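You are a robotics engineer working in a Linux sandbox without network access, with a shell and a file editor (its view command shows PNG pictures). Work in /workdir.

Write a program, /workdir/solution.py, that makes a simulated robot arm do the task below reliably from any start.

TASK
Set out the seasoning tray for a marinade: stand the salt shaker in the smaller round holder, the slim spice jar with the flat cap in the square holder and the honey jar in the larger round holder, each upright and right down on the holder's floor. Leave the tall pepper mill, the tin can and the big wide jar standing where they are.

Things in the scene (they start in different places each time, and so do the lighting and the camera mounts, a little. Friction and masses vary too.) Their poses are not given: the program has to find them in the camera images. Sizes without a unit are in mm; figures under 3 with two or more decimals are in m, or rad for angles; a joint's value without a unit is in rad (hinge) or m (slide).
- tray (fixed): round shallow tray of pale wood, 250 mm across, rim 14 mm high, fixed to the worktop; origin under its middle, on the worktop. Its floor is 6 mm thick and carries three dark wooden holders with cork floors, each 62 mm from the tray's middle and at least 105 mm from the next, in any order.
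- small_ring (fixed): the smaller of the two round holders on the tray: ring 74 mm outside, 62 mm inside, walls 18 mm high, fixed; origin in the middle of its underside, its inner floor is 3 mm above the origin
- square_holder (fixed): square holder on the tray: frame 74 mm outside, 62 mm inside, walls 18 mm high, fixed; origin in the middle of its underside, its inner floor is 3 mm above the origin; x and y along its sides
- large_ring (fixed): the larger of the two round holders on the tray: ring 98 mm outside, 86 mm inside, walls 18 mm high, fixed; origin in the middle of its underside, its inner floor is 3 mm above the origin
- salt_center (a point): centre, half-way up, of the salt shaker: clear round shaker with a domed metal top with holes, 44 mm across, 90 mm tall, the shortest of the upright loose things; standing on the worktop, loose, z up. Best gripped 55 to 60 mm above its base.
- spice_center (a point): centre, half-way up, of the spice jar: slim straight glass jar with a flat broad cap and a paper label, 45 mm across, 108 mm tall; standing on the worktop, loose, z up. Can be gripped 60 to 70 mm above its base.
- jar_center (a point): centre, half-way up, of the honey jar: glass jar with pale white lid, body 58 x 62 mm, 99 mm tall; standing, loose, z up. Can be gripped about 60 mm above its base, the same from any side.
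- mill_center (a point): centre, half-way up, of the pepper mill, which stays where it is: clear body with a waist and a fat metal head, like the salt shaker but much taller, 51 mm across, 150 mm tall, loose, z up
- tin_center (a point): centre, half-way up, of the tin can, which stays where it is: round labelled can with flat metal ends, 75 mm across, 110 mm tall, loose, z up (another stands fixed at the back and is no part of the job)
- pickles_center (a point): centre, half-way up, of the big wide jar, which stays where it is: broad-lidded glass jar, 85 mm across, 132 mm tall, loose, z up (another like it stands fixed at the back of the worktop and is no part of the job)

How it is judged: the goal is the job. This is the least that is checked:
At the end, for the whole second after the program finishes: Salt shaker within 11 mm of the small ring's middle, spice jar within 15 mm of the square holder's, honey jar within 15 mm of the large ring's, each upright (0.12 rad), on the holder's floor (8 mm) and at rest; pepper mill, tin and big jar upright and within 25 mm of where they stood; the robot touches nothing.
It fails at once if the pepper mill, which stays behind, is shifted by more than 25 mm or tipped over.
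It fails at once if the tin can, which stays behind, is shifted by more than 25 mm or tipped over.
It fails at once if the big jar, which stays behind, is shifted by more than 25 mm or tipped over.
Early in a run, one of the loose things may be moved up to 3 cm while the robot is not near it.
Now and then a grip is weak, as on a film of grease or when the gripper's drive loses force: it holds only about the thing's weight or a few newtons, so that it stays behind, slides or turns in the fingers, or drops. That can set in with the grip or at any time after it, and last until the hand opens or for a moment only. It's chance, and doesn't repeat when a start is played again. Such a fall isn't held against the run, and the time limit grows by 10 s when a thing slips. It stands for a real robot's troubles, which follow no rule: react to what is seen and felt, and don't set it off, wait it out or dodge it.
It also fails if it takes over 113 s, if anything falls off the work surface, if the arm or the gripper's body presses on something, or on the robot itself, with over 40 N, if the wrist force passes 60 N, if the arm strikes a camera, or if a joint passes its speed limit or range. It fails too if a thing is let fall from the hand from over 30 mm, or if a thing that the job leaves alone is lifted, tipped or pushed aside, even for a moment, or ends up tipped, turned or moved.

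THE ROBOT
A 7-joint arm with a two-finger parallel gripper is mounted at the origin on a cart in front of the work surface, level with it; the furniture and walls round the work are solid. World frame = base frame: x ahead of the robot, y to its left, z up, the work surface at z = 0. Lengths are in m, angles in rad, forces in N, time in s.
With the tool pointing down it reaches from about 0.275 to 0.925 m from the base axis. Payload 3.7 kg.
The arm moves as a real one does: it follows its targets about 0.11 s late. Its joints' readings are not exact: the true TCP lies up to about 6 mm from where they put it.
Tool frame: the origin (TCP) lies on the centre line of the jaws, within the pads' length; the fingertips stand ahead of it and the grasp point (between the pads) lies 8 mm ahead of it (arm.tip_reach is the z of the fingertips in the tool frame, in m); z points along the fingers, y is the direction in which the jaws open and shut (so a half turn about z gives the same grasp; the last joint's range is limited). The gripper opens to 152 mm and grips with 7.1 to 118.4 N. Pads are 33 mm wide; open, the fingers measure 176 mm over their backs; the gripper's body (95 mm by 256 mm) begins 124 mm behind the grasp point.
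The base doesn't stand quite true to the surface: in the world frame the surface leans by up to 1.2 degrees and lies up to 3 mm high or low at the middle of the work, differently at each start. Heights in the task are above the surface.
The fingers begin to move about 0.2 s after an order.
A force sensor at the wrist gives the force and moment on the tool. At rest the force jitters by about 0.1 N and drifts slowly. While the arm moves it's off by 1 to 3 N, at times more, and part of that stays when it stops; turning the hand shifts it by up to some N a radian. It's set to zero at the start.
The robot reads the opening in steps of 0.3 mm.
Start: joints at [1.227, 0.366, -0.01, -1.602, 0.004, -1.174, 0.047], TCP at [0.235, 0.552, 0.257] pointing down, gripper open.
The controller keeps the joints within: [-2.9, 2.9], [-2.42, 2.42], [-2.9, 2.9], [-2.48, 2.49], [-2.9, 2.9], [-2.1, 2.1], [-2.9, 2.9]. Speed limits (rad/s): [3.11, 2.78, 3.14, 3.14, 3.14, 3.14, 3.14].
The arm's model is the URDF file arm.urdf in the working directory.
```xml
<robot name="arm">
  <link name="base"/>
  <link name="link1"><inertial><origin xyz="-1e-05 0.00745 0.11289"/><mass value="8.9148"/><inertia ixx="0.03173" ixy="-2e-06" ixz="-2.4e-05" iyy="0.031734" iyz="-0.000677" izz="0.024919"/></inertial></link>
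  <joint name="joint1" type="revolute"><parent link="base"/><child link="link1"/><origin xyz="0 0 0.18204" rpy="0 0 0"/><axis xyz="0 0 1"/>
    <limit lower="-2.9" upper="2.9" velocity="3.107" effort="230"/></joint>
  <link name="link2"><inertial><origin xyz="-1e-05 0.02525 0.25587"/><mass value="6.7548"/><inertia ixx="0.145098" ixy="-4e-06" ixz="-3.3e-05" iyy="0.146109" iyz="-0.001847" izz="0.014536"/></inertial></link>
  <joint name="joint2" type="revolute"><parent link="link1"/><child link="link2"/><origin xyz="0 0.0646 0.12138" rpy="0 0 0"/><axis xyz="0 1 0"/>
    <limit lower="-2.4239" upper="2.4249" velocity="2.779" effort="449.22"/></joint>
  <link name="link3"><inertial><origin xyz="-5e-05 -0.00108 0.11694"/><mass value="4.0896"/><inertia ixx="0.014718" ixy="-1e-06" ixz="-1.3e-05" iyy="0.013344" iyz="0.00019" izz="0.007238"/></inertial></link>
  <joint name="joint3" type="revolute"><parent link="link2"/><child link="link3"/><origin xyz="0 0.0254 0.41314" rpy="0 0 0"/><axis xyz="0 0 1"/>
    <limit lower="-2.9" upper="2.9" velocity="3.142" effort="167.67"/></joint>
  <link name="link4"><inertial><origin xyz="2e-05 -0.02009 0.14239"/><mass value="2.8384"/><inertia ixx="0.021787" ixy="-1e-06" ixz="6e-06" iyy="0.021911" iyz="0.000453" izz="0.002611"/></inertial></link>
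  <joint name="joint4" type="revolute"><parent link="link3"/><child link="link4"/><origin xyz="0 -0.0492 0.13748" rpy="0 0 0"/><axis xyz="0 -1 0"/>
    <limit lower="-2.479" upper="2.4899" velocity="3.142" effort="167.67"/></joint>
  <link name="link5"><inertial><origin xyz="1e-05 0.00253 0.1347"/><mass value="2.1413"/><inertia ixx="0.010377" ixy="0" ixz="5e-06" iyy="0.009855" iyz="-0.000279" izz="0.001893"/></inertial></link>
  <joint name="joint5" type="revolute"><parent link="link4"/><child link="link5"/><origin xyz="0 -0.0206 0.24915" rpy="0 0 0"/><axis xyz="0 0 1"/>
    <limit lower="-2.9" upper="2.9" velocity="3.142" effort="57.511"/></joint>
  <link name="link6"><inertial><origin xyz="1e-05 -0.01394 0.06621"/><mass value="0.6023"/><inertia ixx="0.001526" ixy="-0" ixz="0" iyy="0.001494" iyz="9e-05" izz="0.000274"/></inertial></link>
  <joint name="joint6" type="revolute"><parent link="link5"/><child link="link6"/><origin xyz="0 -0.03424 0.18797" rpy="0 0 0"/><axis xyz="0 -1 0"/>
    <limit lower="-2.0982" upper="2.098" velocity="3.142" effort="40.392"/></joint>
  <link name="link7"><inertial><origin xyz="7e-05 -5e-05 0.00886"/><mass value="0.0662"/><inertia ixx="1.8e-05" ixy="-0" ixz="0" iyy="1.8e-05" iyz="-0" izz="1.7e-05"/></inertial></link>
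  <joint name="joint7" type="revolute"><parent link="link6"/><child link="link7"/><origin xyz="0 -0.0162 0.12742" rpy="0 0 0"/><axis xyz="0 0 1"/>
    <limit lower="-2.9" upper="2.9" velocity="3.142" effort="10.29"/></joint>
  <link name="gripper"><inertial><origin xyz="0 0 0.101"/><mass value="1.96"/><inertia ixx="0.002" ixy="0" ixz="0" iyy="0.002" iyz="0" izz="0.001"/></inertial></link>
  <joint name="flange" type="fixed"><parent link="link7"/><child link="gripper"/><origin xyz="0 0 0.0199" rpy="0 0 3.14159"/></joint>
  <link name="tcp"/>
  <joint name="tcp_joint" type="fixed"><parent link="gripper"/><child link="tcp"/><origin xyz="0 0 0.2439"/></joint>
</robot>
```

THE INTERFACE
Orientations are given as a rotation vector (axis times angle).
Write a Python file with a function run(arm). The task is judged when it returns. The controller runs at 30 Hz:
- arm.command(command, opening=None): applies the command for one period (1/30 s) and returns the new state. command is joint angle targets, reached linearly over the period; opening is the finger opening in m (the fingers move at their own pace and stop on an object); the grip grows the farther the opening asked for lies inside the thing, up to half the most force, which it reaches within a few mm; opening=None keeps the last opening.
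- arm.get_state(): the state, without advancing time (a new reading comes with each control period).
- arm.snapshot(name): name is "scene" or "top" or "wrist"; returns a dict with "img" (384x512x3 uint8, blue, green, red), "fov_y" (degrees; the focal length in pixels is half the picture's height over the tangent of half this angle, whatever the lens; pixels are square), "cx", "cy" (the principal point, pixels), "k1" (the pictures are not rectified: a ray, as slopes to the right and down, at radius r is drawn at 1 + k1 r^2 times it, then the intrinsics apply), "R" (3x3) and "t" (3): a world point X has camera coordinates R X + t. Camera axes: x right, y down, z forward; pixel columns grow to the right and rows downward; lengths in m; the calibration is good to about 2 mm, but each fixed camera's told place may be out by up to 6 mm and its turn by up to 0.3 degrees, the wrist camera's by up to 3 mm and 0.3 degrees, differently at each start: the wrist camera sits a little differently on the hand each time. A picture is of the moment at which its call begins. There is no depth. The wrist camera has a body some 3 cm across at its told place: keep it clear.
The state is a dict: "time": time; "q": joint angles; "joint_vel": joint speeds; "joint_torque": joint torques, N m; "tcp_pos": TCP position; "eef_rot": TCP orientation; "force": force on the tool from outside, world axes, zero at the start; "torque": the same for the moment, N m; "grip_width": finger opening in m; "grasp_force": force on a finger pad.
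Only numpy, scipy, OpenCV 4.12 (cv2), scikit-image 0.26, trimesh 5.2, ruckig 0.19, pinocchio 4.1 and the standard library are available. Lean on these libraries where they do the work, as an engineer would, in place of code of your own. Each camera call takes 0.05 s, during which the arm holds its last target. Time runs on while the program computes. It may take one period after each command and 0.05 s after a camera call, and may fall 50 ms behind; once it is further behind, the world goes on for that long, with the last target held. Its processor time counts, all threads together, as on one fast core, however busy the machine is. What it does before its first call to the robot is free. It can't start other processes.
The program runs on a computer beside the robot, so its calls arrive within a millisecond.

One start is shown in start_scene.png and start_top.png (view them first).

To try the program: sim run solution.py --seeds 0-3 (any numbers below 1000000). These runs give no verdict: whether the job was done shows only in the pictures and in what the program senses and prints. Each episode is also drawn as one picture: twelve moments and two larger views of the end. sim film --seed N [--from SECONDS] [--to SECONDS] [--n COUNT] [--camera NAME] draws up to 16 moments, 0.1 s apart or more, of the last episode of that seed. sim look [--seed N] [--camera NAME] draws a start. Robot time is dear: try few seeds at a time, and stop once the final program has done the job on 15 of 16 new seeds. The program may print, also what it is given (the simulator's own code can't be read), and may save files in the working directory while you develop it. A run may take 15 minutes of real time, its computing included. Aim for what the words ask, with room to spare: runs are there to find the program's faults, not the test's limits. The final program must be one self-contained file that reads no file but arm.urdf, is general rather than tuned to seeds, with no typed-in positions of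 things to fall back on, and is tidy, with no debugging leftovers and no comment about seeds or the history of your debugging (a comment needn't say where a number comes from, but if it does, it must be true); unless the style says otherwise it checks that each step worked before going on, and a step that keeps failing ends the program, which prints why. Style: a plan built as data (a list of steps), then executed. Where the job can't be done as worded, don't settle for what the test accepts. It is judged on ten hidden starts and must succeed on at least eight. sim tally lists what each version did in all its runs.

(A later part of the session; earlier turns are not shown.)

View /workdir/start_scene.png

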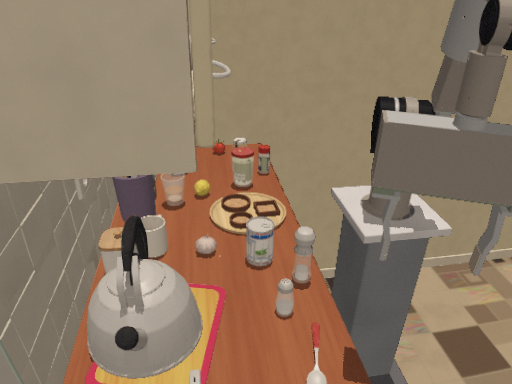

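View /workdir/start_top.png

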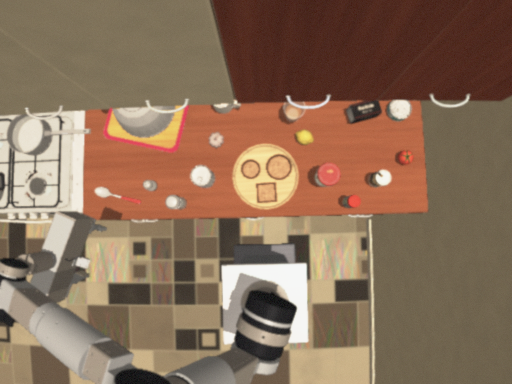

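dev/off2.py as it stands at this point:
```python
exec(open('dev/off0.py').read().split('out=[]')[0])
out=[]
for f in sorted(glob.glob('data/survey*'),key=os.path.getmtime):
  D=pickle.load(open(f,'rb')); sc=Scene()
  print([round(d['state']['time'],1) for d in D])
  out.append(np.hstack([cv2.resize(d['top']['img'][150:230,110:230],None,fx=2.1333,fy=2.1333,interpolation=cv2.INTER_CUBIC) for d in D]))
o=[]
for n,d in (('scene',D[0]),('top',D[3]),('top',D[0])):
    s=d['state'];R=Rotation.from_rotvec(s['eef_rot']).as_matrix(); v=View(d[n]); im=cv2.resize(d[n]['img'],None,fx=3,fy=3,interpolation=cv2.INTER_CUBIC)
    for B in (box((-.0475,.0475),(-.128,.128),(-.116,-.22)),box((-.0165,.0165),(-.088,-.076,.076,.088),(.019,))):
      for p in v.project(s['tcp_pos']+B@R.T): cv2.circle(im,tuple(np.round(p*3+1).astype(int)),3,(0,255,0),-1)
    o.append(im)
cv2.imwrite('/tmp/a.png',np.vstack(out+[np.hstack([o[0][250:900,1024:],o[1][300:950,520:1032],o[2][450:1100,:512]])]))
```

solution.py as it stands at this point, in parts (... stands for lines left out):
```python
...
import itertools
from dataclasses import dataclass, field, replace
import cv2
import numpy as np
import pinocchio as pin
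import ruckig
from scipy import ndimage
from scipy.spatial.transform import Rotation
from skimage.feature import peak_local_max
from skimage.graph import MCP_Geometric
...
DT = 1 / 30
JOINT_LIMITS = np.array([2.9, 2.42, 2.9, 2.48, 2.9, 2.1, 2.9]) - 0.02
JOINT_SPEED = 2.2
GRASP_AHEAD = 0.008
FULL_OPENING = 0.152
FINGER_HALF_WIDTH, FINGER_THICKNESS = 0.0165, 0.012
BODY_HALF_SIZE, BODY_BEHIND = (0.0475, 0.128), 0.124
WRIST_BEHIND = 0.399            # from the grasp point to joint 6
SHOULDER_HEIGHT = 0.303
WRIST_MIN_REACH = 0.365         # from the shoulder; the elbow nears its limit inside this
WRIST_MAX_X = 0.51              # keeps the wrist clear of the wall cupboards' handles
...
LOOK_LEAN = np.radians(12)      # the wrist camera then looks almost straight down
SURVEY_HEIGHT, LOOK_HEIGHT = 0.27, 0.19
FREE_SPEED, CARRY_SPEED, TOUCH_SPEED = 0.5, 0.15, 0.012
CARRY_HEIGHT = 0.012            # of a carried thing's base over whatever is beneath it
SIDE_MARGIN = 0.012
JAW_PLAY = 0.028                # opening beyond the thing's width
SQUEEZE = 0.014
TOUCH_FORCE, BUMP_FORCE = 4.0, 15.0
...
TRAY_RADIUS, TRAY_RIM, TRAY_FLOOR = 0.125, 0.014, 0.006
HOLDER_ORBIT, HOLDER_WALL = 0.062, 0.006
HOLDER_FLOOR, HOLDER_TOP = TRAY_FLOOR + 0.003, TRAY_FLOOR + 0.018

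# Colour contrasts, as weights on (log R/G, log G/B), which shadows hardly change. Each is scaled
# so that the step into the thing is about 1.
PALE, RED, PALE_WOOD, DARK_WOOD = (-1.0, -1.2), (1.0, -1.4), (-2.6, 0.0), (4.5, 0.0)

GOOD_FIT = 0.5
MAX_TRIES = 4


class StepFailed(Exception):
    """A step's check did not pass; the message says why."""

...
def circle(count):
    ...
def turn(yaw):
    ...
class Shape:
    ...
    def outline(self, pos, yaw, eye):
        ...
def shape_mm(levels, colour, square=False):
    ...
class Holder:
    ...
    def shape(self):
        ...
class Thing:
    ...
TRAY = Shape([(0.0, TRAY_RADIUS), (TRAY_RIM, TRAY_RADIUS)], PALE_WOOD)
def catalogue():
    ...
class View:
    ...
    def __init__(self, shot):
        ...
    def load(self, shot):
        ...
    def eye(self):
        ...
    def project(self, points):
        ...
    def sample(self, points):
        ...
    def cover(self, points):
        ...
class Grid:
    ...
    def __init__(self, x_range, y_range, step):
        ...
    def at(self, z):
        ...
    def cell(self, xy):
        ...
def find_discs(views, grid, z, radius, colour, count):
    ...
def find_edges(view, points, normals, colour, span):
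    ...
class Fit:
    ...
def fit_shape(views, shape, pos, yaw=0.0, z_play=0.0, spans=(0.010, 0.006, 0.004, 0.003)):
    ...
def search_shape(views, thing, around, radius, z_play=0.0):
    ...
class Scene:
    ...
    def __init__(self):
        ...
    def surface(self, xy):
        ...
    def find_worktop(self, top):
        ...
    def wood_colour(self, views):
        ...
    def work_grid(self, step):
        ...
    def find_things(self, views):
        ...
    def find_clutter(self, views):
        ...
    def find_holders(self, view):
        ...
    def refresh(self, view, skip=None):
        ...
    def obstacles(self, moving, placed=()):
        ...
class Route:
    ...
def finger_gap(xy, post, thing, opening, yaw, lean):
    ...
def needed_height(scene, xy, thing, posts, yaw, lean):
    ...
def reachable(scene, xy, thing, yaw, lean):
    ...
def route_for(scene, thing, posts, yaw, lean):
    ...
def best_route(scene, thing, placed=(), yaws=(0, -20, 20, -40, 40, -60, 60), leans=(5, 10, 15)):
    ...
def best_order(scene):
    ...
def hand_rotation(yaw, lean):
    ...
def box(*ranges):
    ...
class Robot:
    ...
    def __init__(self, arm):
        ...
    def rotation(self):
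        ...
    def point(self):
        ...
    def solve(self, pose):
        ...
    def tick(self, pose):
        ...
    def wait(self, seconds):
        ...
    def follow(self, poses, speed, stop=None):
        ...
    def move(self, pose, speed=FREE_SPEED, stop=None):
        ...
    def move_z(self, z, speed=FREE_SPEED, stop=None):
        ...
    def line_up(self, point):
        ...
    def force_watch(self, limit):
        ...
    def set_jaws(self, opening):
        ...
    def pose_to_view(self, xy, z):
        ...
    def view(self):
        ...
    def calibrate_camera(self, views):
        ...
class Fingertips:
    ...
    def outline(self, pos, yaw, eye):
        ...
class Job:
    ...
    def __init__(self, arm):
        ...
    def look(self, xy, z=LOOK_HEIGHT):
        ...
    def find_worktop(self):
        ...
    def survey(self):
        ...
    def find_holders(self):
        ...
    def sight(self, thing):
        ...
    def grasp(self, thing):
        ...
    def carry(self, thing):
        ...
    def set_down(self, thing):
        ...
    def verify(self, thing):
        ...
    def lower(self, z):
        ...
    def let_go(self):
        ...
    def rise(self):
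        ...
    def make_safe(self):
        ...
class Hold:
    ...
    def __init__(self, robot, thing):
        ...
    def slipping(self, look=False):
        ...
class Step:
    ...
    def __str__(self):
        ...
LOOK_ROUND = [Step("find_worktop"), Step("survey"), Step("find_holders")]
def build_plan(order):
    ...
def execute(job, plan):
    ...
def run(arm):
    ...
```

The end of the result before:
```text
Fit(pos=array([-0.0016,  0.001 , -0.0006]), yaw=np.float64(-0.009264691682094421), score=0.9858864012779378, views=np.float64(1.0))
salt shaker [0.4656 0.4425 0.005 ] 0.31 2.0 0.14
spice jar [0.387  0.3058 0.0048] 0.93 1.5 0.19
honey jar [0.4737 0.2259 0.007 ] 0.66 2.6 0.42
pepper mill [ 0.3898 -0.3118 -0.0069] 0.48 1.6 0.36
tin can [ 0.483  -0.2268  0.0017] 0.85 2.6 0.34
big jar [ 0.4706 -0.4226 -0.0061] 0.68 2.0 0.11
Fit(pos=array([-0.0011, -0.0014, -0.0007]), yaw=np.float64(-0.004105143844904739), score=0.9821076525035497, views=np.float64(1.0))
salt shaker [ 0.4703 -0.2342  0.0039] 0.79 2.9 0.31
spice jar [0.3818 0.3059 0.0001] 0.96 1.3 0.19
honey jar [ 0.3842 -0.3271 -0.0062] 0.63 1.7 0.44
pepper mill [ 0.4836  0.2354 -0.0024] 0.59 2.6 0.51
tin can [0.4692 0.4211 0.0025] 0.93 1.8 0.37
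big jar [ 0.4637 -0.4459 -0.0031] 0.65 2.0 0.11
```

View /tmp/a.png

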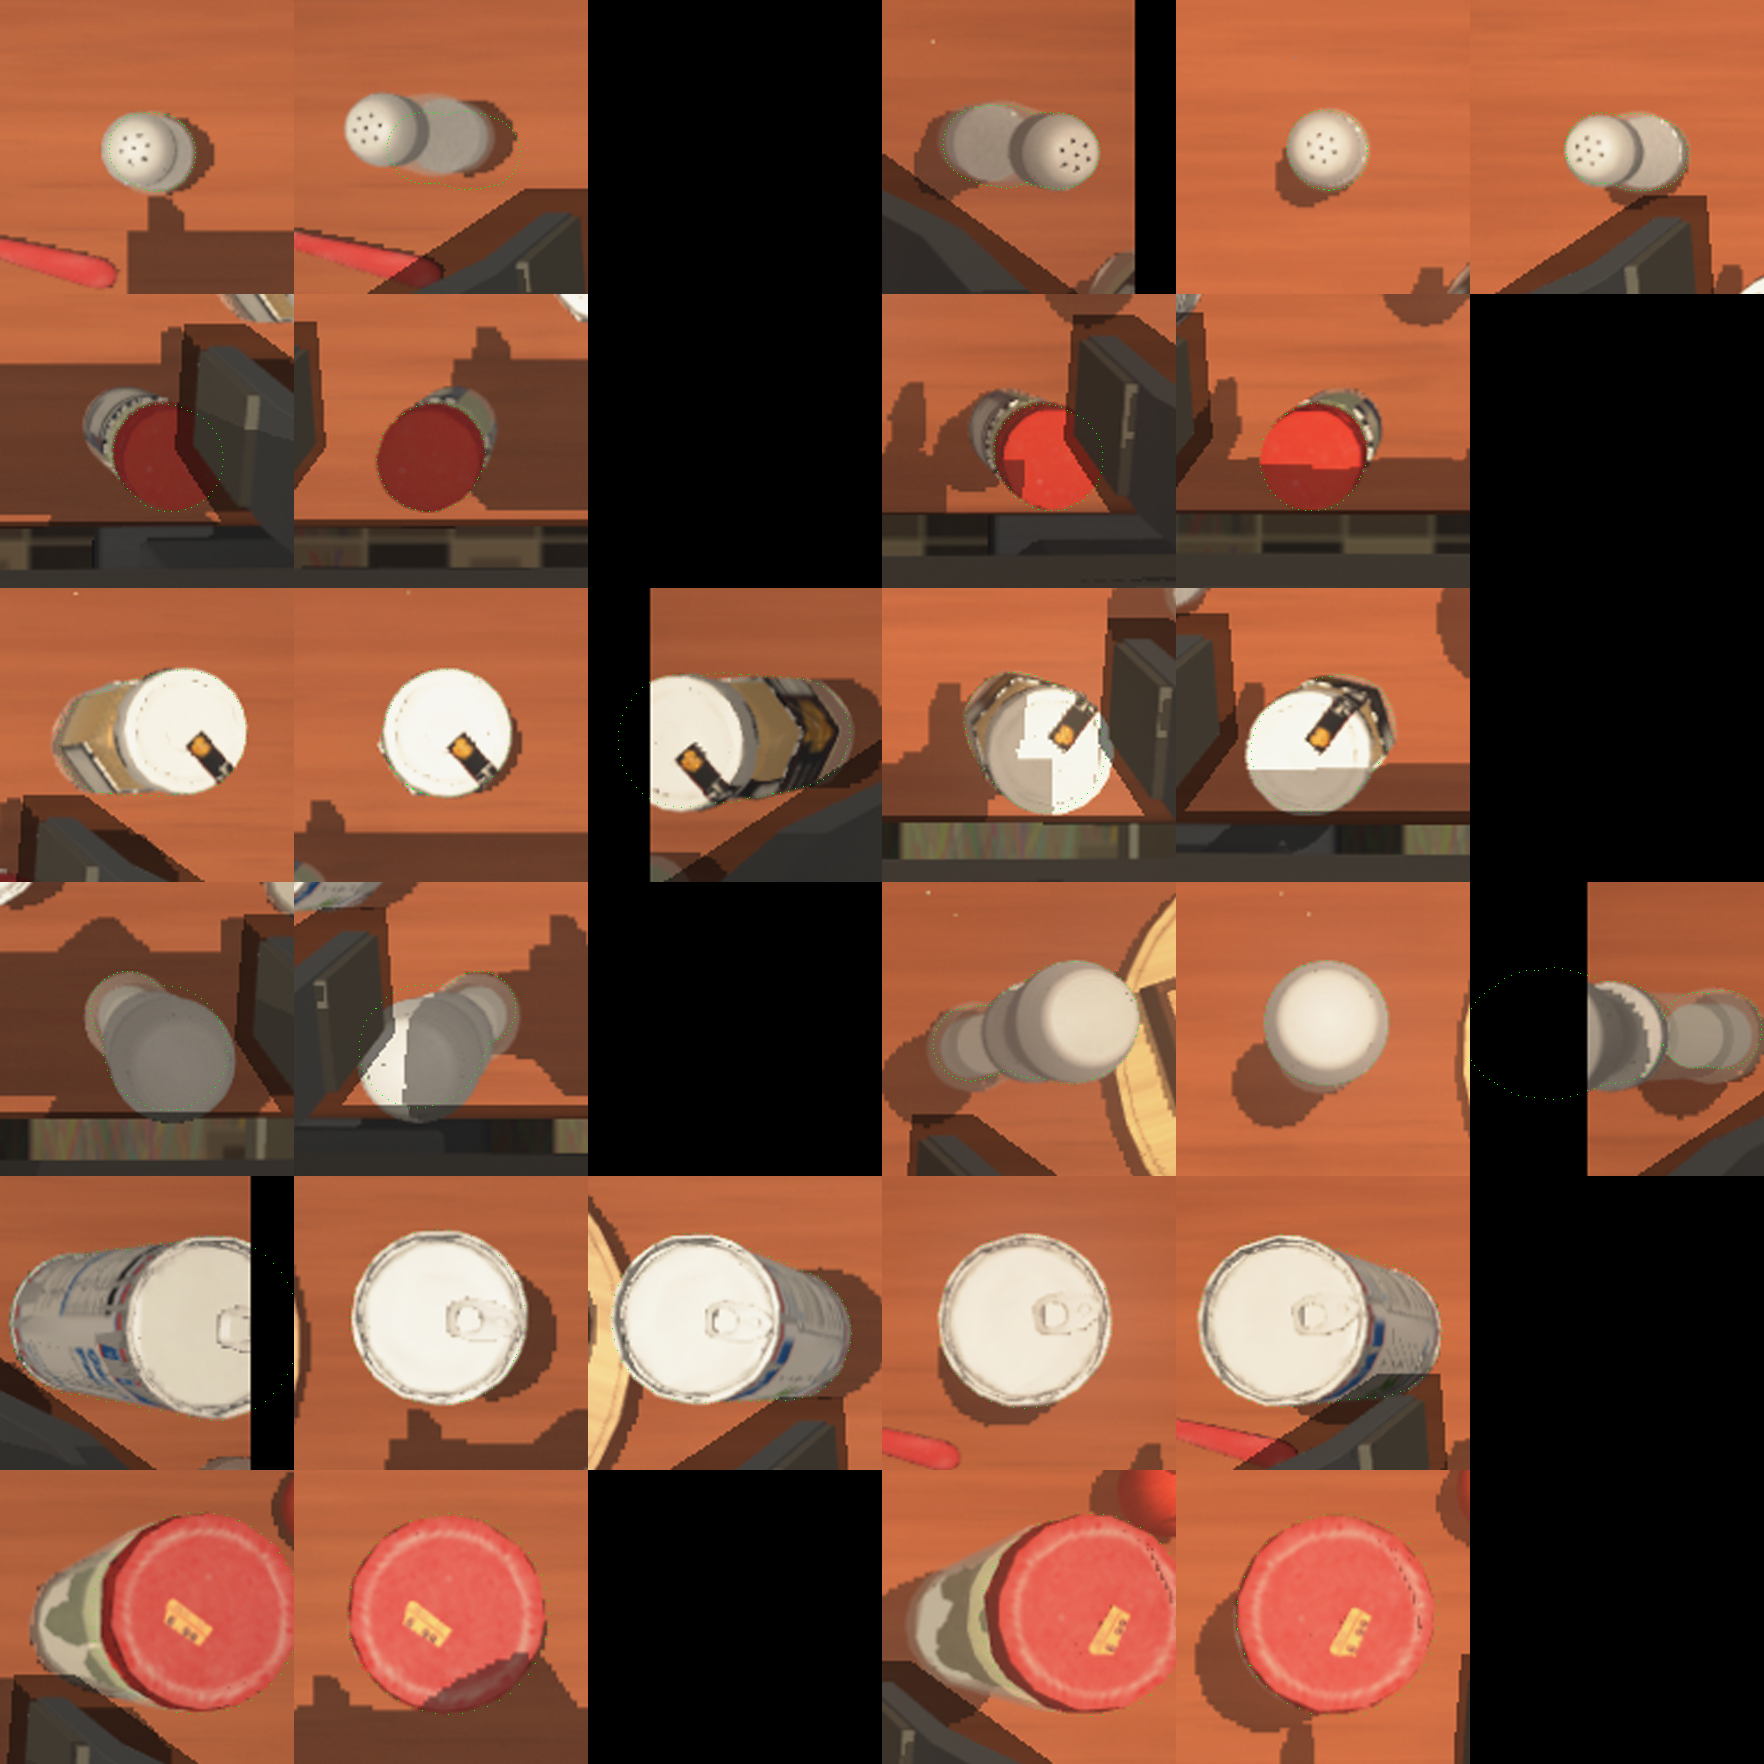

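```bash
cd /workdir; sed -i 's/^GOOD_FIT = 0.5/GOOD_FIT = 0.42/' solution.py; python3 dev/off0.py 2>&1 | tail -3
cat > dev/rec_tail.py <<'E'

_run = run
class Rec:
    def __init__(s, arm): s.a=arm; s.tip_reach=arm.tip_reach; s.log=[]; s.shots=[]; s.notes=[]
    def get_state(s): return s.a.get_state()
    def command(s,q,o=None):
        st=s.a.command(q,o); s.log.append((np.array(q),o,st)); return st
    def snapshot(s,n):
        st=s.a.get_state(); d=s.a.snapshot(n); s.shots.append((n,st,d)); return d
def run(arm):
    import pickle,time,builtins,hashlib
    r=Rec(arm)
    def pr(*a): r.notes.append((arm.get_state()['time'],' '.join(map(str,a)))); builtins.print(*a)
    globals()['print']=pr
    try: _run(r)
    finally:
        name='data/run_%d.pkl'%round(r.shots[0][2]['cx']*1000); builtins.print(name)
        pickle.dump(dict(log=r.log,shots=r.shots,notes=r.notes),open(name,'wb'))
E
cat > dev/go.sh <<'E'
cd /workdir; cat solution.py dev/rec_tail.py > dev/recorded.py; sim run dev/recorded.py --seeds $1
E
bash dev/go.sh 2-3
```

```text
  File "/workdir/solution.py", line 327, in find_things
    raise StepFailed(f"the {thing.name} is not to be seen")
solution.StepFailed: the salt shaker is not to be seen
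seed 2: stopped at 20.50 s: the force at the wrist passed 60 N (20.5 s, 2.67 s of it while the program computed)
  peaks (forces smoothed over 0.04 s; joint_speed as a share of its limit): {'wrist_N': 61.29, 'joint_speed': 0.55}
  printed:
      0.0 s  find worktop
      0.0 s  survey
      8.3 s  find holders
    the pepper mill has moved by 5 mm
     11.9 s  sight: honey jar
     14.1 s  grasp: honey jar
     17.1 s  carry: honey jar
     19.9 s  failed: the honey jar slipped
    data/run_255784.pkl
seed 3: stopped at 25.61 s: the arm or the gripper's body pressed on something with over 40 N (arm wrist1 on wall_right2_c14) (25.61 s, 2.92 s of it while the program computed)
  peaks (forces smoothed over 0.04 s; joint_speed as a share of its limit): {'wrist_N': 9.39, 'joint_speed': 0.54}
  printed:
      0.0 s  find worktop
      0.0 s  survey
      8.4 s  find holders
     12.0 s  sight: honey jar
     15.6 s  grasp: honey jar
     18.5 s  carry: honey jar
     21.8 s  failed: the honey jar slipped
    data/run_255784.pkl
seed 2 drawn, picture: /workdir/pics/film_5_2.png
seed 3 drawn, picture: /workdir/pics/film_5_3.png
2 run
```

View /workdir/pics/film_5_3.png

```bash
cd /workdir; sed -i "s/round(r.shots\[0\]\[2\]\['cx'\]\*1000)/round(abs(r.shots[1][2]['t'][0])*1e6)/" dev/rec_tail.py
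cat > dev/show.py <<'E'
import sys,pickle,numpy as np,cv2
np.set_printoptions(precision=4,suppress=True,linewidth=200)
D=pickle.load(open(sys.argv[1],'rb')); a,b=map(float,sys.argv[2:4]); k=int(sys.argv[4])
for q,o,s in [l for l in D['log'] if a<=l[2]['time']<=b][::k]:
    print(round(s['time'],2),s['tcp_pos'],s['force'].round(1),round(o,4),round(s['grip_width'],4),round(s['grasp_force'],1),s['q'].round(2) if len(sys.argv)>5 else '')
I=[cv2.putText(d['img'].copy(),'%.2f'%s['time'],(5,370),0,1,(0,255,0),2) for n,s,d in D['shots'] if a<=s['time']<=b]
if I:
    I=I[::1+(len(I)-1)//20]; I+=[I[0]*0]*(-len(I)%4)
    cv2.imwrite('/tmp/a.png',np.vstack([np.hstack(I[i:i+4]) for i in range(0,len(I),4)]))
E
python3 dev/show.py data/run_255784.pkl 14 26 4 q; python3 -c "
import pickle;print(pickle.load(open('data/run_255784.pkl','rb'))['notes'])"
```

View /tmp/a.png

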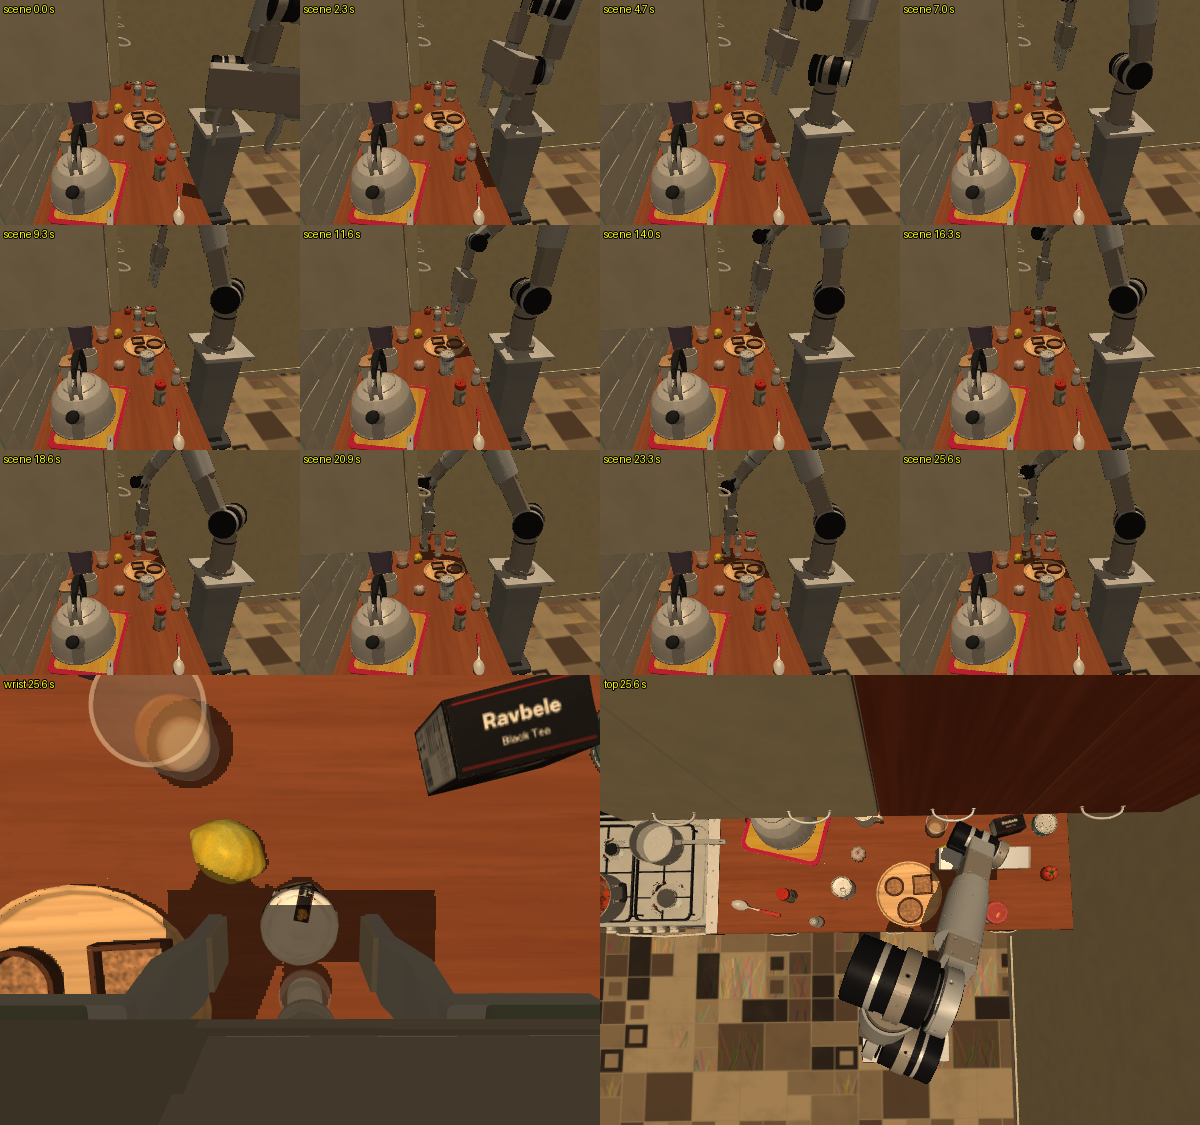

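```text
14.02 [ 0.3773 -0.2385  0.1936] [-0.  -0.9  0.1] 0.152 0.1519 0.0 [-0.44  0.1  -0.16 -2.14  0.2  -0.74 -0.74]
14.15 [ 0.3783 -0.239   0.1938] [-0.2 -0.8 -0.1] 0.152 0.1519 0.0 [-0.45  0.1  -0.16 -2.13  0.2  -0.74 -0.75]
14.33 [ 0.3785 -0.2399  0.1932] [ 0.2 -0.9 -0.3] 0.152 0.1519 0.0 [-0.45  0.1  -0.16 -2.13  0.2  -0.74 -0.75]
14.47 [ 0.3784 -0.2411  0.1931] [-0.3 -0.  -0.2] 0.152 0.1519 0.0 [-0.45  0.11 -0.16 -2.13  0.2  -0.74 -0.75]
14.6 [ 0.382  -0.2506  0.1938] [-0.7  1.2 -0.2] 0.152 0.1519 0.0 [-0.48  0.12 -0.16 -2.11  0.21 -0.75 -0.77]
14.73 [ 0.3923 -0.2818  0.1945] [-0.9  1.8  0.9] 0.152 0.1519 0.0 [-0.54  0.16 -0.14 -2.06  0.22 -0.77 -0.83]
14.87 [ 0.4067 -0.331   0.1939] [-1.1 -1.2  0.1] 0.152 0.1519 0.0 [-0.62  0.23 -0.13 -1.96  0.24 -0.8  -0.9 ]
15.0 [ 0.4203 -0.3806  0.1921] [ 0.5 -3.1 -0.8] 0.152 0.1519 0.0 [-0.7   0.3  -0.1  -1.87  0.24 -0.84 -0.95]
15.13 [ 0.4298 -0.4121  0.1904] [ 0.7 -3.1  0.1] 0.152 0.1519 0.0 [-0.75  0.35 -0.08 -1.81  0.24 -0.86 -0.97]
15.27 [ 0.4334 -0.4204  0.1907] [ 0.1 -2.  -0.4] 0.152 0.1519 0.0 [-0.77  0.36 -0.07 -1.79  0.24 -0.87 -0.97]
15.4 [ 0.4331 -0.4206  0.191 ] [ 0.2 -0.9 -0.3] 0.152 0.1519 0.0 [-0.77  0.36 -0.07 -1.79  0.24 -0.87 -0.97]
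15.53 [ 0.4327 -0.4209  0.191 ] [ 0.4 -1.3 -0.4] 0.152 0.1519 0.0 [-0.77  0.36 -0.07 -1.79  0.24 -0.87 -0.97]
15.97 [ 0.4326 -0.4217  0.1913] [ 0.5 -1.2 -0.3] 0.09 0.1519 0.0 [-0.77  0.36 -0.07 -1.78  0.23 -0.87 -0.97]
16.11 [ 0.4354 -0.4236  0.1943] [-2.1 -0.6 -2.3] 0.09 0.1496 0.0 [-0.77  0.36 -0.06 -1.78  0.23 -0.87 -0.96]
16.24 [ 0.4491 -0.4267  0.1986] [ 0.3 -1.6  1.2] 0.09 0.124 0.0 [-0.76  0.37 -0.05 -1.75  0.2  -0.89 -0.92]
16.38 [ 0.4626 -0.4274  0.1964] [ 1.6 -1.8  0.1] 0.09 0.0958 0.0 [-0.75  0.39 -0.04 -1.72  0.18 -0.9  -0.89]
16.51 [ 0.4646 -0.4265  0.1934] [-0.3 -1.1 -0.6] 0.09 0.0903 0.0 [-0.74  0.4  -0.04 -1.71  0.18 -0.91 -0.88]
16.64 [ 0.4644 -0.4265  0.1933] [-0.1 -0.9 -0.2] 0.09 0.09 0.0 [-0.74  0.4  -0.04 -1.71  0.18 -0.91 -0.88]
16.77 [ 0.4644 -0.4265  0.1932] [ 0.1 -1.2  0.3] 0.09 0.09 0.0 [-0.74  0.4  -0.04 -1.71  0.18 -0.91 -0.88]
16.91 [ 0.4667 -0.428   0.1892] [-0.  -1.   1.9] 0.09 0.09 0.0 [-0.74  0.41 -0.04 -1.71  0.18 -0.9  -0.88]
17.04 [ 0.4686 -0.4258  0.1727] [ 0.8 -0.1  1. ] 0.09 0.09 0.0 [-0.74  0.42 -0.03 -1.73  0.18 -0.86 -0.88]
17.18 [ 0.4669 -0.4248  0.1508] [ 0.5 -0.3 -1.3] 0.09 0.09 0.0 [-0.75  0.44 -0.02 -1.76  0.18 -0.82 -0.89]
17.31 [ 0.4664 -0.4251  0.1304] [ 0.4 -1.2 -1. ] 0.09 0.09 0.0 [-0.76  0.47 -0.01 -1.78  0.18 -0.78 -0.89]
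17.44 [ 0.4664 -0.4252  0.1104] [-0.  -1.1 -0.7] 0.09 0.09 0.0 [-0.77  0.49  0.   -1.8   0.18 -0.74 -0.9 ]
17.57 [ 0.4664 -0.4252  0.0904] [-0.3 -0.6 -0.2] 0.09 0.09 0.0 [-0.78  0.51  0.01 -1.82  0.18 -0.7  -0.9 ]
17.71 [ 0.4656 -0.4251  0.0726] [ 1.2 -0.5 -0.6] 0.09 0.09 0.0 [-0.79  0.53  0.02 -1.83  0.18 -0.66 -0.9 ]
17.84 [ 0.4643 -0.4256  0.0633] [-0.4 -0.3 -1.3] 0.09 0.09 0.0 [-0.79  0.55  0.03 -1.84  0.18 -0.64 -0.91]
17.98 [ 0.4639 -0.4267  0.0622] [ 0.2 -1.  -0.2] 0.09 0.09 0.0 [-0.79  0.55  0.03 -1.84  0.18 -0.64 -0.91]
18.11 [ 0.4637 -0.427   0.0622] [ 0.  -1.3 -0.1] 0.042 0.09 0.0 [-0.79  0.55  0.03 -1.84  0.18 -0.64 -0.91]
18.24 [ 0.4635 -0.427   0.0621] [ 0.4 -1.2 -0.1] 0.042 0.09 0.0 [-0.79  0.55  0.03 -1.84  0.18 -0.64 -0.91]
18.38 [ 0.4634 -0.427   0.062 ] [ 0.5 -1.3 -0.2] 0.042 0.0692 0.0 [-0.79  0.55  0.03 -1.84  0.18 -0.64 -0.91]
18.51 [ 0.4636 -0.4268  0.062 ] [ 0.1 -2.2  0.6] 0.042 0.0587 59.2 [-0.79  0.55  0.03 -1.84  0.18 -0.64 -0.91]
18.74 [ 0.4637 -0.4267  0.062 ] [-0.2 -1.8  0.5] 0.042 0.0587 59.2 [-0.79  0.55  0.03 -1.84  0.18 -0.64 -0.91]
18.88 [ 0.4637 -0.4266  0.0621] [ 0.8 -1.4 -7.6] 0.042 0.0587 59.2 [-0.79  0.55  0.03 -1.84  0.18 -0.64 -0.91]
19.06 [ 0.4619 -0.4235  0.0683] [ 0.4 -0.9 -5.3] 0.042 0.0587 59.2 [-0.79  0.54  0.03 -1.84  0.18 -0.65 -0.9 ]
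19.19 [ 0.4616 -0.423   0.0717] [ 0.1 -1.3 -5.4] 0.042 0.0587 59.2 [-0.8   0.53  0.03 -1.84  0.18 -0.66 -0.9 ]
19.38 [ 0.4628 -0.4254  0.0734] [ 0.3 -1.4 -5.3] 0.042 0.0587 59.2 [-0.8   0.53  0.03 -1.84  0.17 -0.66 -0.9 ]
19.56 [ 0.4632 -0.4255  0.0736] [ 0.9 -0.9 -5.8] 0.042 0.0587 59.2 [-0.79  0.53  0.03 -1.84  0.17 -0.66 -0.89]
19.69 [ 0.4685 -0.4199  0.0739] [-0.5 -2.3 -5.2] 0.042 0.0587 59.2 [-0.78  0.53  0.03 -1.84  0.17 -0.66 -0.87]
19.88 [ 0.4873 -0.4028  0.0755] [ 0.4 -1.1 -5.3] 0.042 0.0587 59.2 [-0.74  0.53  0.03 -1.84  0.16 -0.65 -0.83]
20.06 [ 0.505  -0.3843  0.0758] [ 2.6  2.1 -6.1] 0.042 0.0587 59.2 [-0.7   0.53  0.03 -1.84  0.15 -0.65 -0.79]
20.19 [ 0.5141 -0.3738  0.076 ] [-0.3 -2.2 -6.1] 0.042 0.0587 59.2 [-0.67  0.53  0.03 -1.84  0.15 -0.64 -0.76]
20.38 [ 0.5296 -0.3577  0.0776] [-1.1 -1.8 -6.1] 0.042 0.0587 59.2 [-0.63  0.53  0.03 -1.83  0.14 -0.64 -0.71]
20.56 [ 0.5485 -0.342   0.0795] [ 3.8  1.5 -4.8] 0.042 0.0587 59.2 [-0.59  0.53  0.03 -1.82  0.13 -0.64 -0.67]
20.69 [ 0.5578 -0.3317  0.0777] [-1.6 -2.6 -5.9] 0.042 0.0587 59.2 [-0.57  0.54  0.03 -1.82  0.12 -0.64 -0.64]
20.88 [ 0.5719 -0.3135  0.0764] [-0.9 -1.  -6.2] 0.042 0.0587 59.2 [-0.53  0.54  0.03 -1.81  0.12 -0.64 -0.59]
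21.06 [ 0.5789 -0.2928  0.0739] [ 0.6  1.7 -7.5] 0.042 0.0587 59.2 [-0.49  0.54  0.03 -1.82  0.11 -0.63 -0.56]
21.19 [ 0.5755 -0.2784  0.0735] [ 0.9 -1.8 -6.2] 0.042 0.0587 59.2 [-0.47  0.53  0.03 -1.85  0.11 -0.62 -0.53]
21.38 [ 0.5731 -0.2575  0.0818] [ 0.3 -0.9 -6.7] 0.042 0.0587 59.2 [-0.44  0.5   0.02 -1.87  0.11 -0.61 -0.5 ]
21.56 [ 0.5678 -0.2433  0.1001] [-1.8  1.4 -3.6] 0.042 0.0587 59.2 [-0.41  0.46  0.02 -1.89  0.1  -0.63 -0.47]
21.69 [ 0.5651 -0.2354  0.1091] [-0.1  0.3 -3.8] 0.042 0.0587 59.2 [-0.4   0.44  0.01 -1.9   0.1  -0.64 -0.46]
21.82 [ 0.5643 -0.2325  0.1112] [ 0.3 -0.7 -5.8] 0.042 0.0587 59.2 [-0.39  0.44  0.01 -1.9   0.1  -0.64 -0.46]
21.96 [ 0.5639 -0.2324  0.111 ] [ 0.5 -0.9 -5.2] 0.042 0.0587 59.2 [-0.39  0.44  0.01 -1.9   0.1  -0.64 -0.46]
22.09 [ 0.5623 -0.2317  0.1101] [ 0.1 -1.  -5. ] 0.042 0.0587 59.2 [-0.39  0.44  0.01 -1.9   0.1  -0.64 -0.46]
22.23 [ 0.5626 -0.2321  0.1059] [ 0.4 -1.3 -5.4] 0.042 0.0587 59.2 [-0.39  0.44  0.01 -1.91  0.1  -0.63 -0.46]
22.36 [ 0.5624 -0.2324  0.0999] [-0.4 -0.5 -5.4] 0.042 0.0587 59.2 [-0.39  0.45  0.01 -1.91  0.1  -0.62 -0.46]
22.49 [ 0.5622 -0.2326  0.0949] [-0.1 -1.  -5.3] 0.042 0.0587 59.2 [-0.39  0.46  0.01 -1.91  0.1  -0.61 -0.46]
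22.62 [ 0.5627 -0.2321  0.0907] [ 0.6 -0.5 -5.5] 0.042 0.0587 59.2 [-0.39  0.46  0.02 -1.92  0.1  -0.6  -0.46]
22.76 [ 0.5631 -0.2319  0.0866] [ 0.9 -0.5 -5.6] 0.042 0.0587 59.2 [-0.4   0.47  0.02 -1.92  0.1  -0.6  -0.46]
22.89 [ 0.563  -0.2325  0.0825] [ 0.1 -0.9 -5.4] 0.042 0.0587 59.2 [-0.4   0.47  0.02 -1.92  0.1  -0.59 -0.46]
23.02 [ 0.5627 -0.2327  0.0791] [ 0.8 -1.  -6.2] 0.042 0.0587 59.2 [-0.4   0.48  0.02 -1.92  0.1  -0.58 -0.46]
23.16 [ 0.5628 -0.2329  0.0784] [ 0.6 -0.9 -5.5] 0.042 0.0587 59.2 [-0.4   0.48  0.02 -1.92  0.1  -0.58 -0.46]
23.29 [ 0.5631 -0.233   0.0773] [ 0.7 -0.8 -5.5] 0.042 0.0587 59.2 [-0.4   0.48  0.02 -1.93  0.1  -0.57 -0.46]
23.43 [ 0.563  -0.2328  0.0755] [ 0.6 -1.  -6. ] 0.042 0.0587 59.2 [-0.4   0.48  0.02 -1.93  0.1  -0.57 -0.46]
23.56 [ 0.563  -0.2328  0.0738] [ 0.4 -0.7 -5.6] 0.042 0.0587 59.2 [-0.4   0.49  0.02 -1.93  0.1  -0.57 -0.46]
23.69 [ 0.563  -0.2328  0.0722] [ 0.2 -0.9 -5.5] 0.042 0.0587 59.2 [-0.4   0.49  0.02 -1.93  0.1  -0.56 -0.46]
23.82 [ 0.563  -0.2326  0.0706] [ 0.4 -0.7 -5.2] 0.042 0.0587 59.2 [-0.4   0.49  0.03 -1.93  0.1  -0.56 -0.46]
23.96 [ 0.5631 -0.2324  0.069 ] [ 0.3 -0.7 -5.2] 0.042 0.0587 59.2 [-0.4   0.49  0.03 -1.93  0.1  -0.56 -0.46]
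24.09 [ 0.5631 -0.2324  0.0674] [ 0.5 -0.7 -5.6] 0.042 0.0587 59.2 [-0.4   0.5   0.03 -1.93  0.1  -0.55 -0.46]
24.23 [ 0.5631 -0.2324  0.0658] [ 0.  -0.8 -5.4] 0.042 0.0587 59.2 [-0.4   0.5   0.03 -1.93  0.1  -0.55 -0.46]
24.36 [ 0.5631 -0.2324  0.065 ] [-0.8 -0.2  1.5] 0.042 0.0587 59.2 [-0.4   0.5   0.03 -1.93  0.1  -0.55 -0.46]
24.49 [ 0.5631 -0.2324  0.065 ] [-0.9 -0.   1.8] 0.084 0.0587 59.2 [-0.4   0.5   0.03 -1.93  0.1  -0.55 -0.46]
24.62 [ 0.5631 -0.2324  0.0649] [-0.1 -0.4  0. ] 0.084 0.0666 0.0 [-0.4   0.5   0.03 -1.93  0.1  -0.55 -0.46]
24.76 [ 0.5631 -0.2324  0.0649] [-0.  -0.7 -0.1] 0.084 0.0827 0.0 [-0.4   0.5   0.03 -1.93  0.1  -0.55 -0.46]
24.89 [ 0.5631 -0.2324  0.0649] [-0.  -0.6 -0.2] 0.084 0.084 0.0 [-0.4   0.5   0.03 -1.93  0.1  -0.55 -0.46]
25.02 [ 0.5631 -0.2324  0.065 ] [ 0.1 -0.6 -0.1] 0.084 0.084 0.0 [-0.4   0.5   0.03 -1.93  0.1  -0.55 -0.46]
25.16 [ 0.5631 -0.2324  0.065 ] [-0.  -0.6 -0.2] 0.084 0.084 0.0 [-0.4   0.5   0.03 -1.93  0.1  -0.55 -0.46]
25.29 [ 0.5569 -0.229   0.0706] [-0.6 -0.3 -3.2] 0.084 0.084 0.0 [-0.4   0.49  0.03 -1.93  0.1  -0.58 -0.46]
25.43 [ 0.5573 -0.2278  0.0989] [-0.5 -0.4 -1. ] 0.084 0.084 0.0 [-0.4   0.45  0.03 -1.91  0.1  -0.64 -0.45]
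25.56 [ 0.5593 -0.2283  0.138 ] [ 1.1 -0.7  0.7] 0.084 0.084 0.0 [-0.4   0.4   0.03 -1.88  0.09 -0.72 -0.44]
[(0.05, '  0.0 s  find worktop'), (0.1, '  0.0 s  survey'), (10.2, '  8.4 s  find holders'), (12.9167, ' 12.0 s  sight: honey jar'), (15.875, ' 15.6 s  grasp: honey jar'), (18.5917, ' 18.5 s  carry: honey jar'), (21.825, ' 21.8 s  failed: the honey jar slipped')]
```

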